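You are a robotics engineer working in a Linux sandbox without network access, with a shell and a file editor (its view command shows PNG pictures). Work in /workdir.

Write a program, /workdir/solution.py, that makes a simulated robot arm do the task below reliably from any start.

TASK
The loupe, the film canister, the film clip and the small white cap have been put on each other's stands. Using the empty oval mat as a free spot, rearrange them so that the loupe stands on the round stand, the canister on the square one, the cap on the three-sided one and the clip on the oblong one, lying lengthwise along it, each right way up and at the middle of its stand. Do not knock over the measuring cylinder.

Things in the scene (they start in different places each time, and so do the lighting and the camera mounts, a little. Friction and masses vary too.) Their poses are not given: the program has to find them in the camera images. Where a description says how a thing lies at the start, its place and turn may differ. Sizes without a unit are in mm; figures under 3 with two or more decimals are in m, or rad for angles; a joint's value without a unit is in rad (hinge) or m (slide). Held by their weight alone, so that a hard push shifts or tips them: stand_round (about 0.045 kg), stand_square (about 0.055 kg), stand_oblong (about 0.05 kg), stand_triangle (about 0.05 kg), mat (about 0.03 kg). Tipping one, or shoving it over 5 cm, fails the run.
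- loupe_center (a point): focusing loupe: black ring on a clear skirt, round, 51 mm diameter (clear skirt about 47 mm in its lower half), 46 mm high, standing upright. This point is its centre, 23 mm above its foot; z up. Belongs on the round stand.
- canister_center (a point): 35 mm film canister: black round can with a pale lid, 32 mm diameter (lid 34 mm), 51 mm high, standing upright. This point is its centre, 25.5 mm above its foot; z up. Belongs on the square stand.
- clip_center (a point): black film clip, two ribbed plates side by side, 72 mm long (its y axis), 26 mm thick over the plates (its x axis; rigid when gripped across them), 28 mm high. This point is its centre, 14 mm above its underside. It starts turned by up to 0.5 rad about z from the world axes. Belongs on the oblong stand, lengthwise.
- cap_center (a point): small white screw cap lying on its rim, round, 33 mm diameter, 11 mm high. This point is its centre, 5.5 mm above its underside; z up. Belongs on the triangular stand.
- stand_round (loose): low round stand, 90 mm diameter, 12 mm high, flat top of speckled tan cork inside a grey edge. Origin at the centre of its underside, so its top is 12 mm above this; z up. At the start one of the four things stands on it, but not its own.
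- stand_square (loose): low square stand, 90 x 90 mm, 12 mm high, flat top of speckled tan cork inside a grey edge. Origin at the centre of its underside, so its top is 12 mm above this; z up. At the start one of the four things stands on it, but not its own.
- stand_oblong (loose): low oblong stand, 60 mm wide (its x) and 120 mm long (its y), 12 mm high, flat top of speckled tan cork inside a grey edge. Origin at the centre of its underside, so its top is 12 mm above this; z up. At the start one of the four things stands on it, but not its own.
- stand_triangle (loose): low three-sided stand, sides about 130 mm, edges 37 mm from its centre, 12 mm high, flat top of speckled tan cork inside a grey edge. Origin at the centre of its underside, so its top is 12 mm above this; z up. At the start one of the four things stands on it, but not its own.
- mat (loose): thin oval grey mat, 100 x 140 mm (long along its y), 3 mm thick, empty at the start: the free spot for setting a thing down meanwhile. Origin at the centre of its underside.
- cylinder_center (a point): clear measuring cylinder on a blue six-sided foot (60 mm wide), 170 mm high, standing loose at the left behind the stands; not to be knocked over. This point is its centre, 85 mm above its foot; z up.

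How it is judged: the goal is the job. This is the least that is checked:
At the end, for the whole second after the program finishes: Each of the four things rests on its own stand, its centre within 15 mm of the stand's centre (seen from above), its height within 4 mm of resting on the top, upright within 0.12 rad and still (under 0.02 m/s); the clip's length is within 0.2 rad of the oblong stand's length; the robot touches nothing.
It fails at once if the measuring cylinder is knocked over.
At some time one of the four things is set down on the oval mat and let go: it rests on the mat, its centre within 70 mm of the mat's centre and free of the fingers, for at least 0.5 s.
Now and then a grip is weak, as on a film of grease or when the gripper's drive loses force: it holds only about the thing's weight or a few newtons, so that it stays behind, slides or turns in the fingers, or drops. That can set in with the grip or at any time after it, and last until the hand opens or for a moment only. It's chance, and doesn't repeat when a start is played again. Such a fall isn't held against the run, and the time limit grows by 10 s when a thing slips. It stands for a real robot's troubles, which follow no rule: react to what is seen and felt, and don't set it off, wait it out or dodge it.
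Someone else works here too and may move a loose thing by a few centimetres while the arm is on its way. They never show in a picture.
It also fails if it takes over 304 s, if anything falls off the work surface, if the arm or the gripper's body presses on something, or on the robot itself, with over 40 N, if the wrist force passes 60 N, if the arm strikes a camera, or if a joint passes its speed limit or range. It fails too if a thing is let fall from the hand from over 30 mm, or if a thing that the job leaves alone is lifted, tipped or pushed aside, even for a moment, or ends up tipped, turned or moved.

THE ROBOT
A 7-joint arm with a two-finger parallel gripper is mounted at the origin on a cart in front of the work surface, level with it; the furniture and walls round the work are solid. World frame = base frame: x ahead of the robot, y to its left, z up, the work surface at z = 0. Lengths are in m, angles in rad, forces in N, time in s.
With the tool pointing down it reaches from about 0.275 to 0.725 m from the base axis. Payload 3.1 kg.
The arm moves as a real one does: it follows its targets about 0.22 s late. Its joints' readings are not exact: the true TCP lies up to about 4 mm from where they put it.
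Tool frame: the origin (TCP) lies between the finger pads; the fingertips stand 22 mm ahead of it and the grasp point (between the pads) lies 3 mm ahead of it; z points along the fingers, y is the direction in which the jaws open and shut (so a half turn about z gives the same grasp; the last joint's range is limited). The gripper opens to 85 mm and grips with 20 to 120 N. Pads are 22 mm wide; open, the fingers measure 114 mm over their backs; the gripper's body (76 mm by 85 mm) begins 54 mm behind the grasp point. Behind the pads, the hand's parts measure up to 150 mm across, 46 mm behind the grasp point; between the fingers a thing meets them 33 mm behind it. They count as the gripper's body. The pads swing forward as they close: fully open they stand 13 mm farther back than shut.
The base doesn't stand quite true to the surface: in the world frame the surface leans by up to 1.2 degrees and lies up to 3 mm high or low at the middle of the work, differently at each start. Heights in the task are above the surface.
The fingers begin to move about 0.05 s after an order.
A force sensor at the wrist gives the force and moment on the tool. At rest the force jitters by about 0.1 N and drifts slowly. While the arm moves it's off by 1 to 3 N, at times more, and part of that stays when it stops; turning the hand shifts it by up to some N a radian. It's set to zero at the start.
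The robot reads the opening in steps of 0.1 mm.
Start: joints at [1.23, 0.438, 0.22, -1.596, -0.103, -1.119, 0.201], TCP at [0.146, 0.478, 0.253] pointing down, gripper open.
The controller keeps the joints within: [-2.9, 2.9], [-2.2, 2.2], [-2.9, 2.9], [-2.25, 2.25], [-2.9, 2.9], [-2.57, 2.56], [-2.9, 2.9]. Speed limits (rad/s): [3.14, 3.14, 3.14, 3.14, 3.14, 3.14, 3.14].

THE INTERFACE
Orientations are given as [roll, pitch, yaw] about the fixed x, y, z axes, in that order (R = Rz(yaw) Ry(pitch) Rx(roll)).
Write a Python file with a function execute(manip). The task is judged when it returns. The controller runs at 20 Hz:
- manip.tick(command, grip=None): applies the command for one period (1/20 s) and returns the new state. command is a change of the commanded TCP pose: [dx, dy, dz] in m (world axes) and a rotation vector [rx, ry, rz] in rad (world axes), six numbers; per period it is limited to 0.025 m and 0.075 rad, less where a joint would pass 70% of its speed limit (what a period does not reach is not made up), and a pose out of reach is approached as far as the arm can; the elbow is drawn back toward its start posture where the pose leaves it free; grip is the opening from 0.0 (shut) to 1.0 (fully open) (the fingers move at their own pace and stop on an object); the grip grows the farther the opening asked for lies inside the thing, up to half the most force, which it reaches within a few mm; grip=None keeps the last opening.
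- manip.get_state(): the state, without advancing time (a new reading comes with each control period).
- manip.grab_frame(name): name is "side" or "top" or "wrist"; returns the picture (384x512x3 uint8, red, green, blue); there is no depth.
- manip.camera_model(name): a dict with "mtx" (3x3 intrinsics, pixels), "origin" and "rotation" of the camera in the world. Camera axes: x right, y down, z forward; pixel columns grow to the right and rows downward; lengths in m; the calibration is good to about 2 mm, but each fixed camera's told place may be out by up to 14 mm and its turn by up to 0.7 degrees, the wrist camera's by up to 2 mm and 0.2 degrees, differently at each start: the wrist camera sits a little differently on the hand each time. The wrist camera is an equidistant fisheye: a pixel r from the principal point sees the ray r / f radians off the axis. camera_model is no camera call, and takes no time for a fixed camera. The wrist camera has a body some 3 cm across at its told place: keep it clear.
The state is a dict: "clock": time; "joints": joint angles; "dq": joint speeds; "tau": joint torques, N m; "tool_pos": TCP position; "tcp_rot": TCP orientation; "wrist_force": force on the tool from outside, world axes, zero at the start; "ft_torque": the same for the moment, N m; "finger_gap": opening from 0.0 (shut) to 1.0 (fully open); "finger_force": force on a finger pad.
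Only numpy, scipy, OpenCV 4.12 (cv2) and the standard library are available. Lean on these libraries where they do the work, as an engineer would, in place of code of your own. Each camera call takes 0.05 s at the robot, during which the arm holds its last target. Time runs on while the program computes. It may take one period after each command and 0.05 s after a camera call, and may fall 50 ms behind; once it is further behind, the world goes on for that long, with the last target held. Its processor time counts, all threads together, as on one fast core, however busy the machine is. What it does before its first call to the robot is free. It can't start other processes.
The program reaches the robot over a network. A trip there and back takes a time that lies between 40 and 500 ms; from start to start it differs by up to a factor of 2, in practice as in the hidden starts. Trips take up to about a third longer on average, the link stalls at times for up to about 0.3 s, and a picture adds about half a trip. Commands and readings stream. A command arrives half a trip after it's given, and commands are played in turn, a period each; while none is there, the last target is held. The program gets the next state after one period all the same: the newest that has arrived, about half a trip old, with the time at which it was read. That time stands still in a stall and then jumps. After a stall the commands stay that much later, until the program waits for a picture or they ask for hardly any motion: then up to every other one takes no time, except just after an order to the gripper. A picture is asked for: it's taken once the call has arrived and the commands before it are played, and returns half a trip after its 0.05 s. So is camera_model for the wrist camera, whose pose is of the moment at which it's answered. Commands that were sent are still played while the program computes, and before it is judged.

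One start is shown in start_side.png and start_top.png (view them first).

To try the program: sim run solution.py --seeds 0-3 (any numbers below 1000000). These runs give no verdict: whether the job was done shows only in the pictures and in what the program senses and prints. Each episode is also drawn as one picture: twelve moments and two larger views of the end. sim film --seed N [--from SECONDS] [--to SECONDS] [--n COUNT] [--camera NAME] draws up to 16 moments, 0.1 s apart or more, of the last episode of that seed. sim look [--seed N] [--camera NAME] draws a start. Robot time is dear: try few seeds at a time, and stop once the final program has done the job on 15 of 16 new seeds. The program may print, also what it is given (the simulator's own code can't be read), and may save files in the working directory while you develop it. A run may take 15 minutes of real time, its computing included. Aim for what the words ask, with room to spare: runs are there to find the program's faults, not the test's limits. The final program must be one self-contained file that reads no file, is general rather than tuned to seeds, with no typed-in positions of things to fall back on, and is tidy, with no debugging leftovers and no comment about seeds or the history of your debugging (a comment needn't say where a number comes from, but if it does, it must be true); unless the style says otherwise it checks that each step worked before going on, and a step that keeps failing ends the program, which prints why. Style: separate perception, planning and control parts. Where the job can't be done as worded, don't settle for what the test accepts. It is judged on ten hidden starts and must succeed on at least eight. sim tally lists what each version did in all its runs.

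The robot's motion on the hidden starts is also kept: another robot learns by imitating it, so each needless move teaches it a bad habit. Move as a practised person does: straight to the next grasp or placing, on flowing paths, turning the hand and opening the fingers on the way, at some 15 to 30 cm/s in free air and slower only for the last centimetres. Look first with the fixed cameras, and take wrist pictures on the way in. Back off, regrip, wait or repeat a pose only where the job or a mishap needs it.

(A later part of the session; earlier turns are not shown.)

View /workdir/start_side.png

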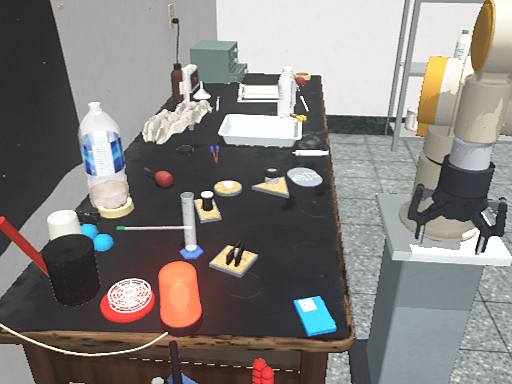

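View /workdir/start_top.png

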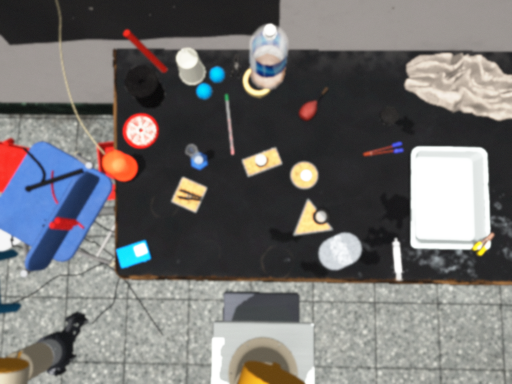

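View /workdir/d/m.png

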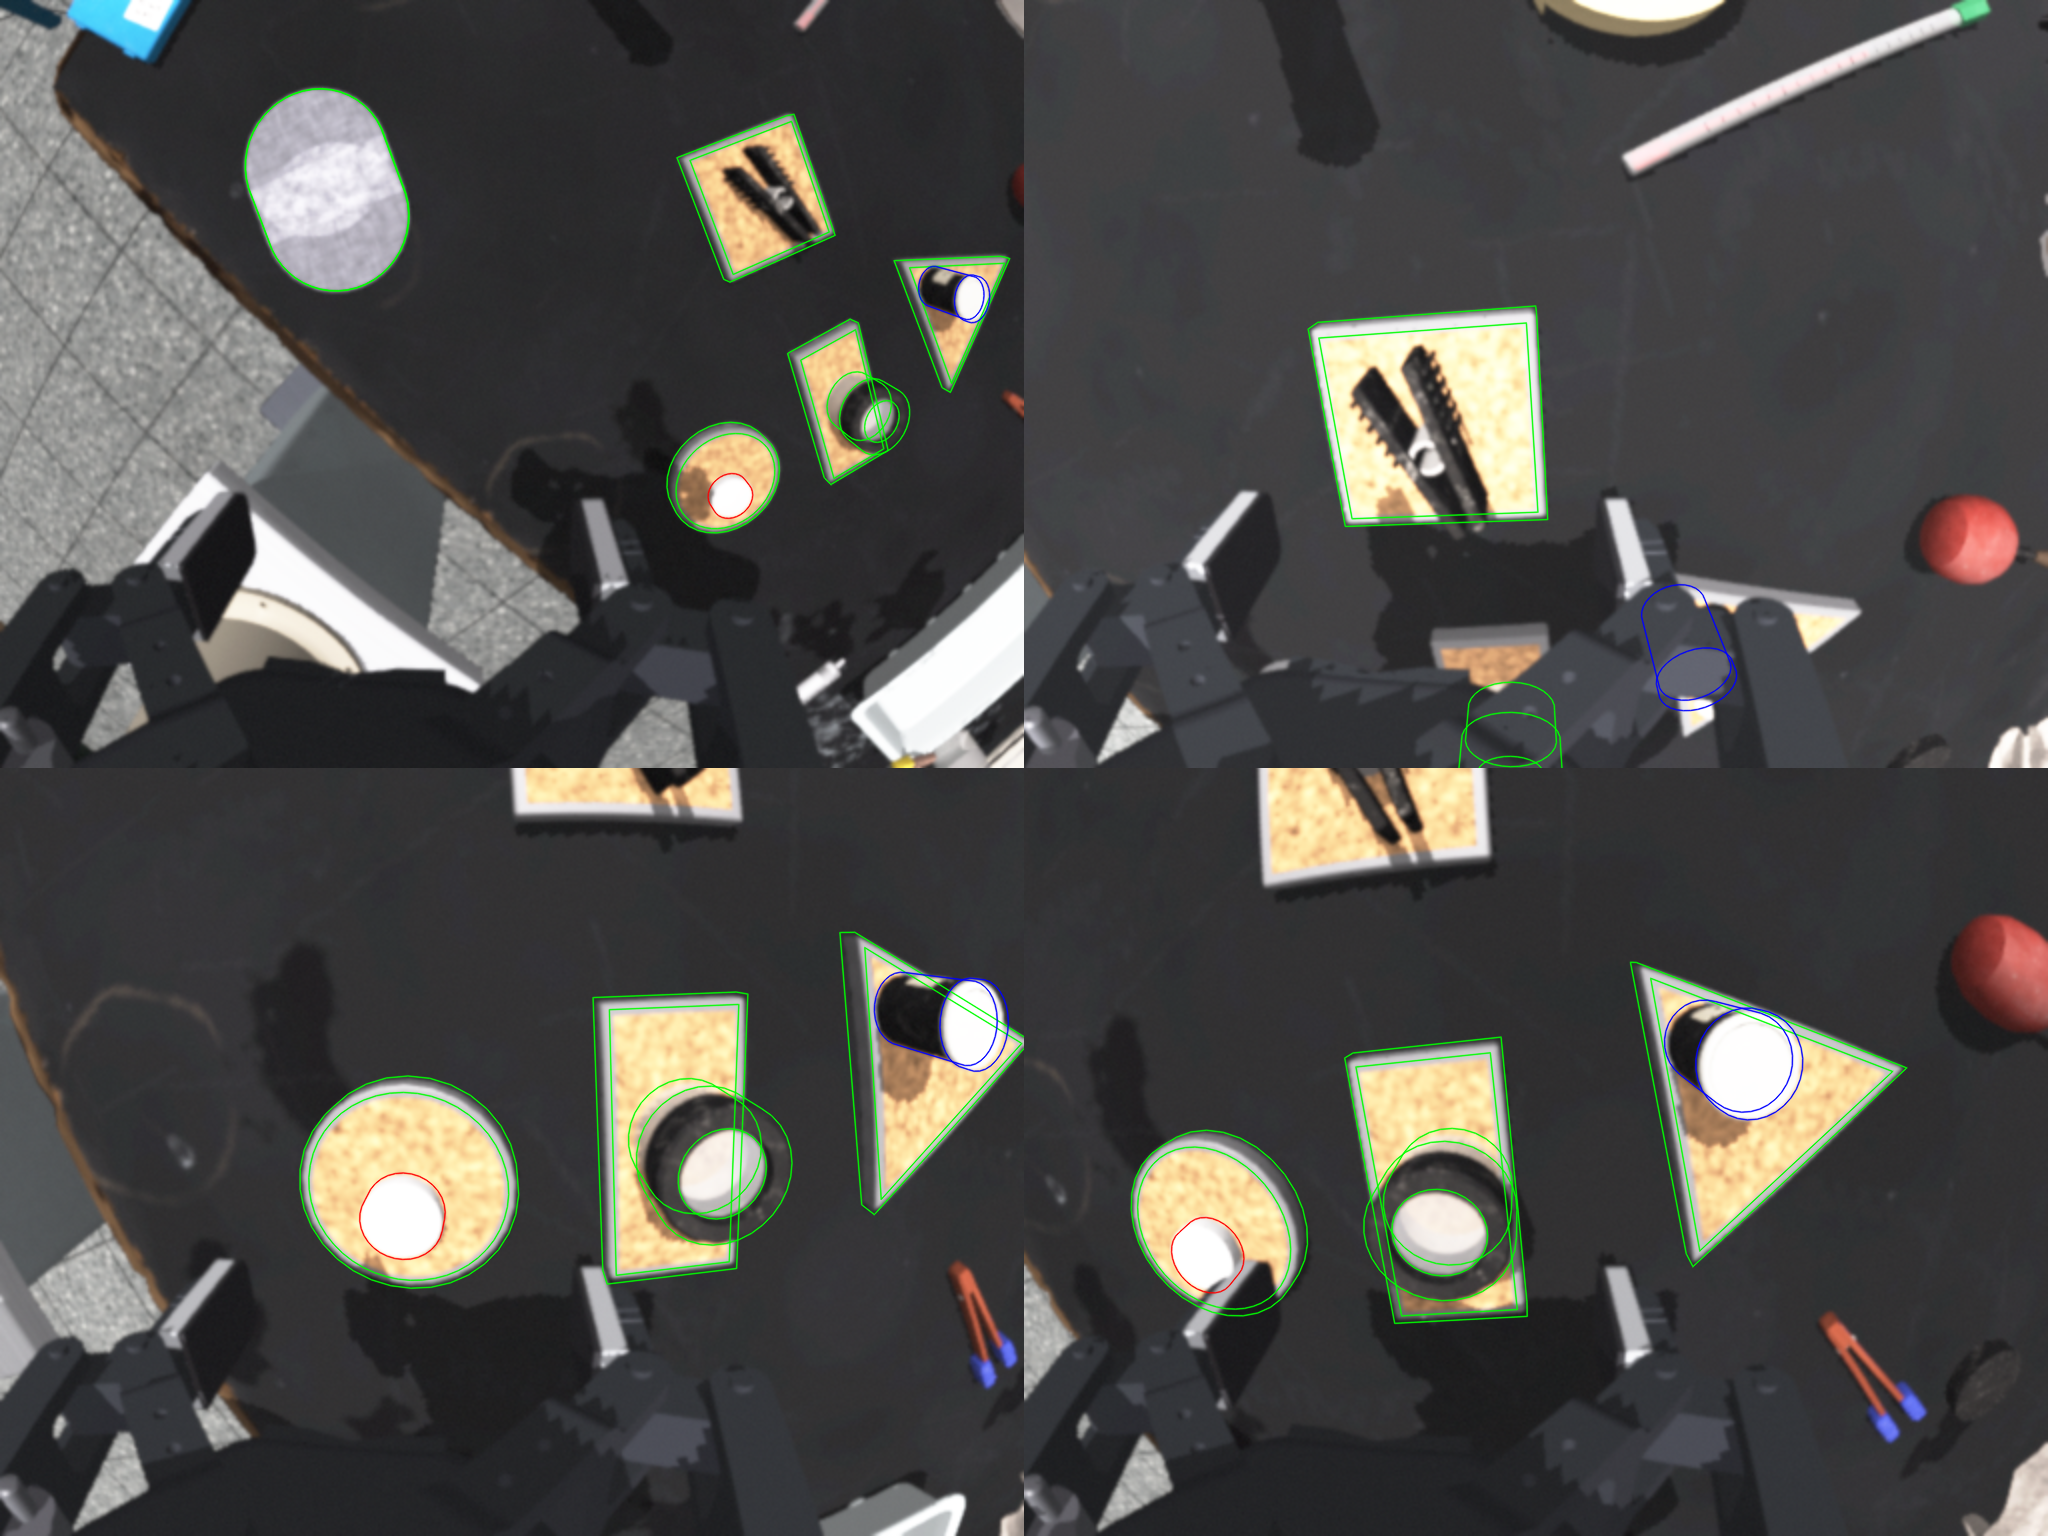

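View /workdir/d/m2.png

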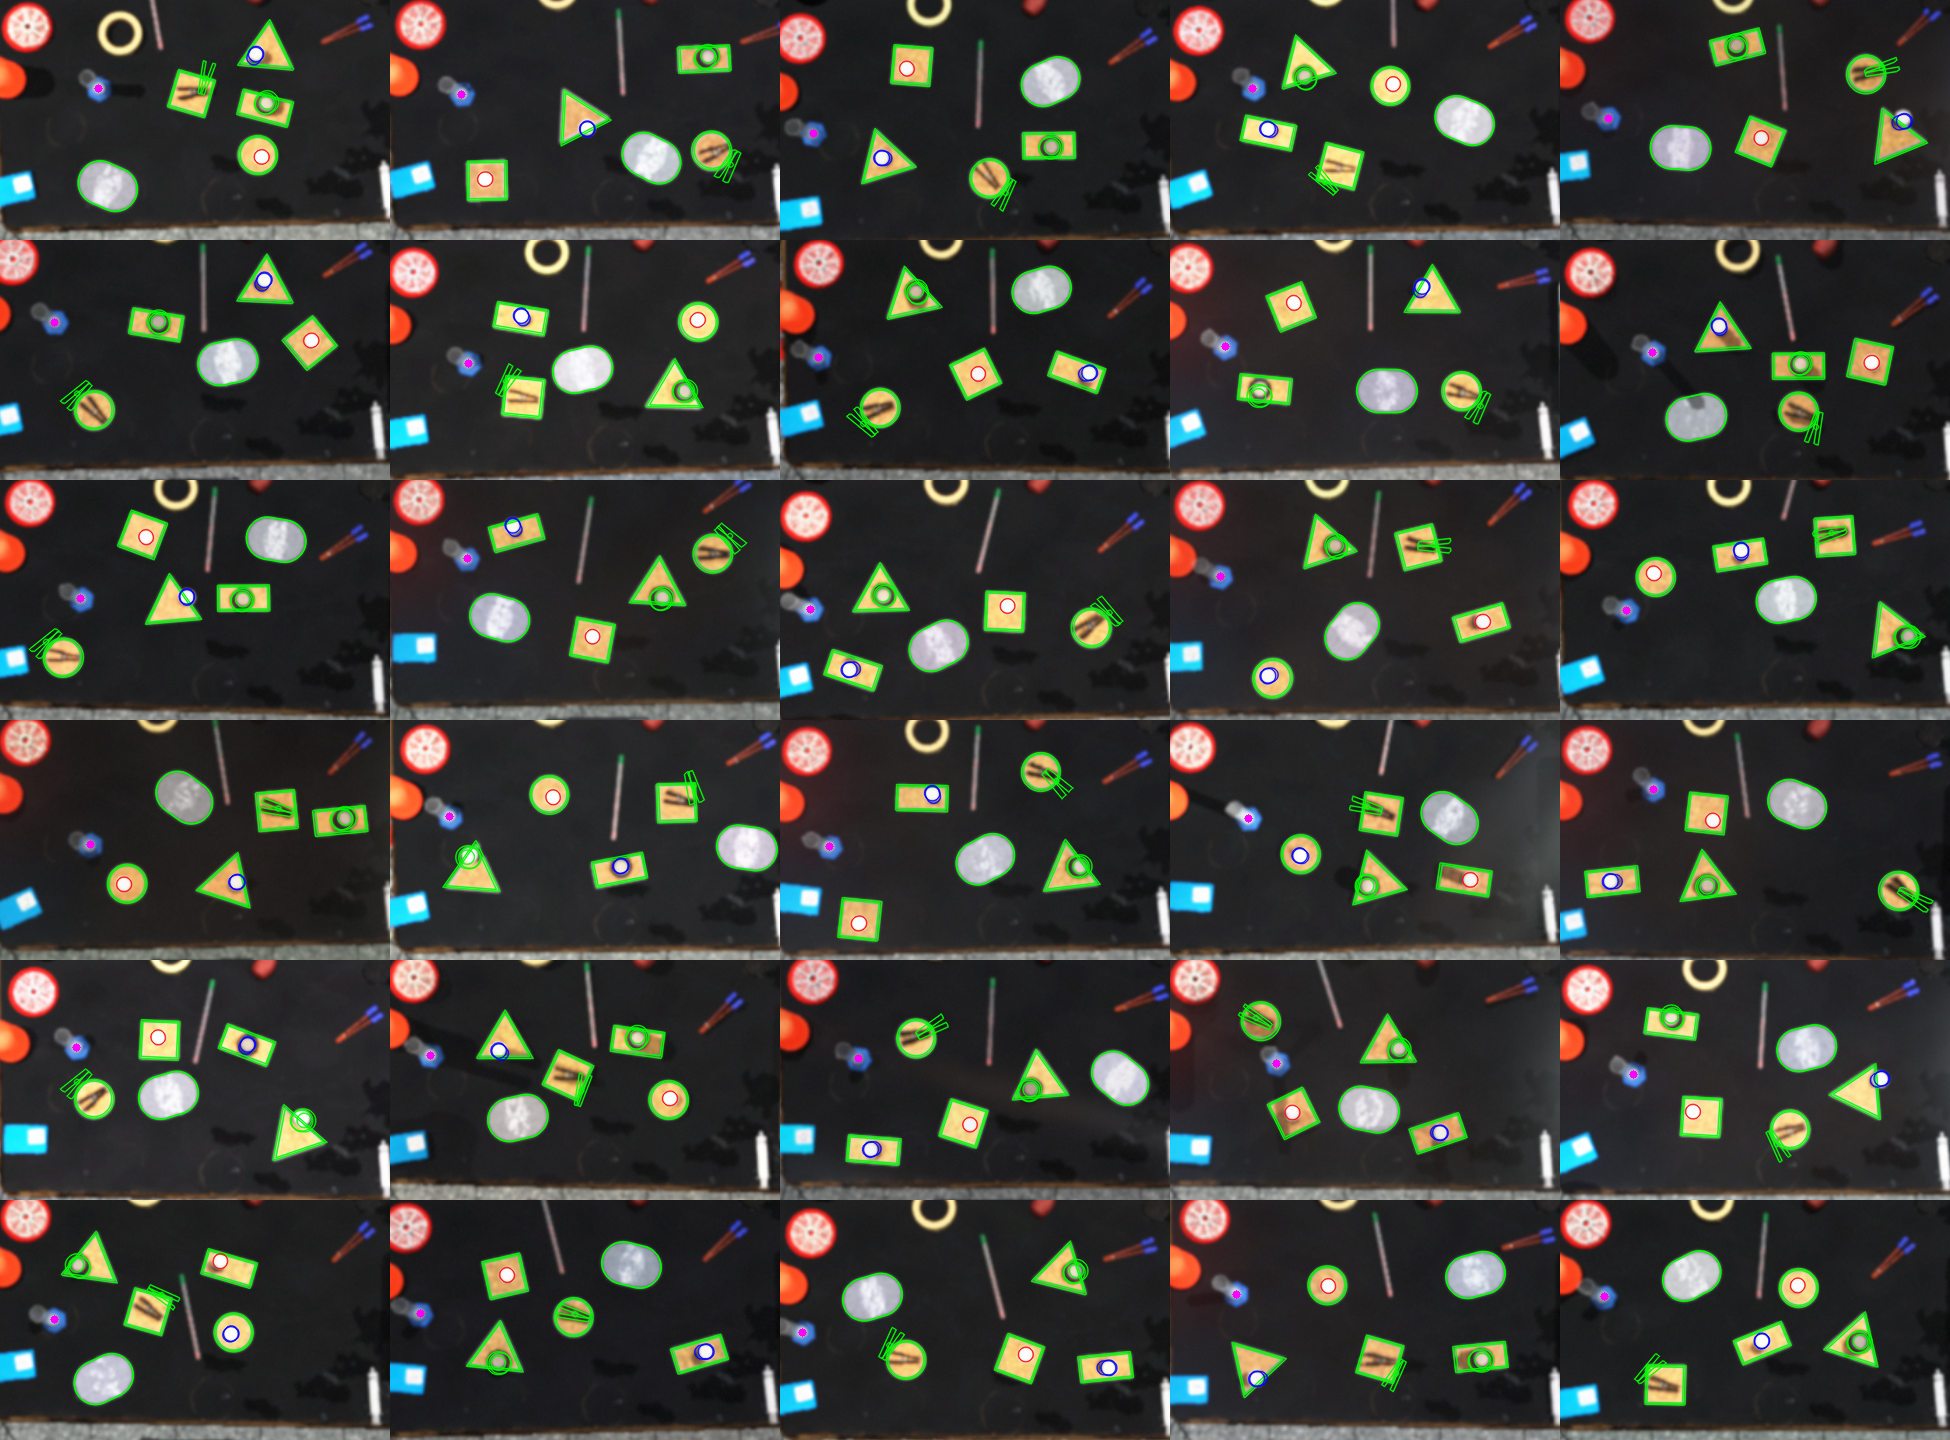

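```bash
cd /workdir; sed -n '1,11p' t1.py | head -10 > tl.py; cat > t2.py <<'E'
exec(open('tl.py').read())
o=pickle.load(open(glob.glob('d/ex_*')[0],'rb'))
for fs in (0.99,1,1.01):
  sc=survey(V(*o['top']),V(*o['side'])); print(fs)
  for n,p in sc.places.items():
    R=[]
    for i,(im,m,s) in enumerate(o['w']):
        v=V(im,m,True); v.mtx=v.mtx.copy(); v.mtx[0,0]*=fs
        if not v.in_frame(v.project(p.pos)): continue
        f=locate_place(v,p,.05)
        if f.coverage>.55:
            q=v.origin+(f.place.pos-v.origin)*(v.origin[2]-f.height)/(v.origin[2]-f.place.pos[2])
            f=fit_place(v,replace(f.place,pos=q)); q=v.origin+(f.place.pos-v.origin)*(v.origin[2]-f.height)/(v.origin[2]-f.place.pos[2]); R.append((v.origin,q))
    r=least_squares(lambda x:np.concatenate([(a+(q-a)*x[3]-x[:3]) for a,q in R]),[*p.pos,1])
    print(n,r.x,(r.fun.reshape(-1,3)*1000).std(0),(r.fun[2::3]*1000).round(1))
E
python3 t2.py
```

```text
0.99
mat [0.3771 0.2276 0.0049 1.0164] [0.5918 1.8679 0.4628] [-0.5  0.5]
round [ 0.4391 -0.1267  0.0111  0.9934] [1.1612 2.3527 2.8596] [-0.2  2.6 -2.8 -3.9 -0.4 -0.5  5.2]
square [0.5898 0.0247 0.013  0.9826] [1.1708 1.9361 2.2267] [ 3.1  0.3 -2.4 -3.1  2.2 -0.1]
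triangle [ 0.6851 -0.1593  0.01    0.9631] [1.6878 2.8421 3.8965] [ 8.2 -6.8  1.6 -0.5  0.4 -1.2  0.1 -1.8]
oblong [ 0.5496 -0.1486  0.0102  0.9881] [1.0662 1.843  2.2306] [ 4.4 -1.  -2.3 -1.2 -2.1  1.7  0.5]
1
mat [ 0.3759  0.2266 -0.0001  1.0175] [0.4243 1.7456 0.0744] [-0.1  0.1]
round [ 0.4389 -0.1275  0.0082  0.9888] [1.3997 2.0824 1.8974] [-0.9  1.6 -1.6 -2.5  0.  -0.2  3.6]
square [0.5893 0.0238 0.0097 0.9808] [1.3326 1.9201 1.6394] [ 2.2  0.9 -1.2 -2.8  1.1 -0.2]
triangle [ 0.6845 -0.1599  0.0074  0.9586] [1.9819 2.7099 3.1863] [ 5.4 -6.9  0.9 -0.7  1.1 -0.3  1.1 -0.6]
oblong [ 0.5492 -0.1493  0.0076  0.9848] [1.3384 1.7903 1.3388] [ 2.6 -0.6 -1.4 -0.6 -1.2  1.3 -0.1]
1.01
mat [ 0.3747  0.2256 -0.0051  1.0183] [0.2607 1.6201 0.3113] [ 0.3 -0.3]
round [ 0.4387 -0.1282  0.0054  0.9839] [1.6942 1.7962 1.0341] [-1.4  0.4 -0.4 -1.   0.3 -0.   2.1]
square [0.5888 0.0228 0.0065 0.979 ] [1.5373 1.917  1.2645] [ 1.2  1.5 -0.1 -2.4  0.1 -0.4]
triangle [ 0.6824 -0.1583  0.0079  0.954 ] [4.1978 4.2263 5.4662] [-0.4 -4.  -2.6 14.2 -1.2 -2.5 -1.1 -2.5]
oblong [ 0.5489 -0.15    0.0049  0.9818] [1.6616 1.7421 0.6362] [ 0.8 -0.2 -0.5 -0.2 -0.4  1.1 -0.7]
```

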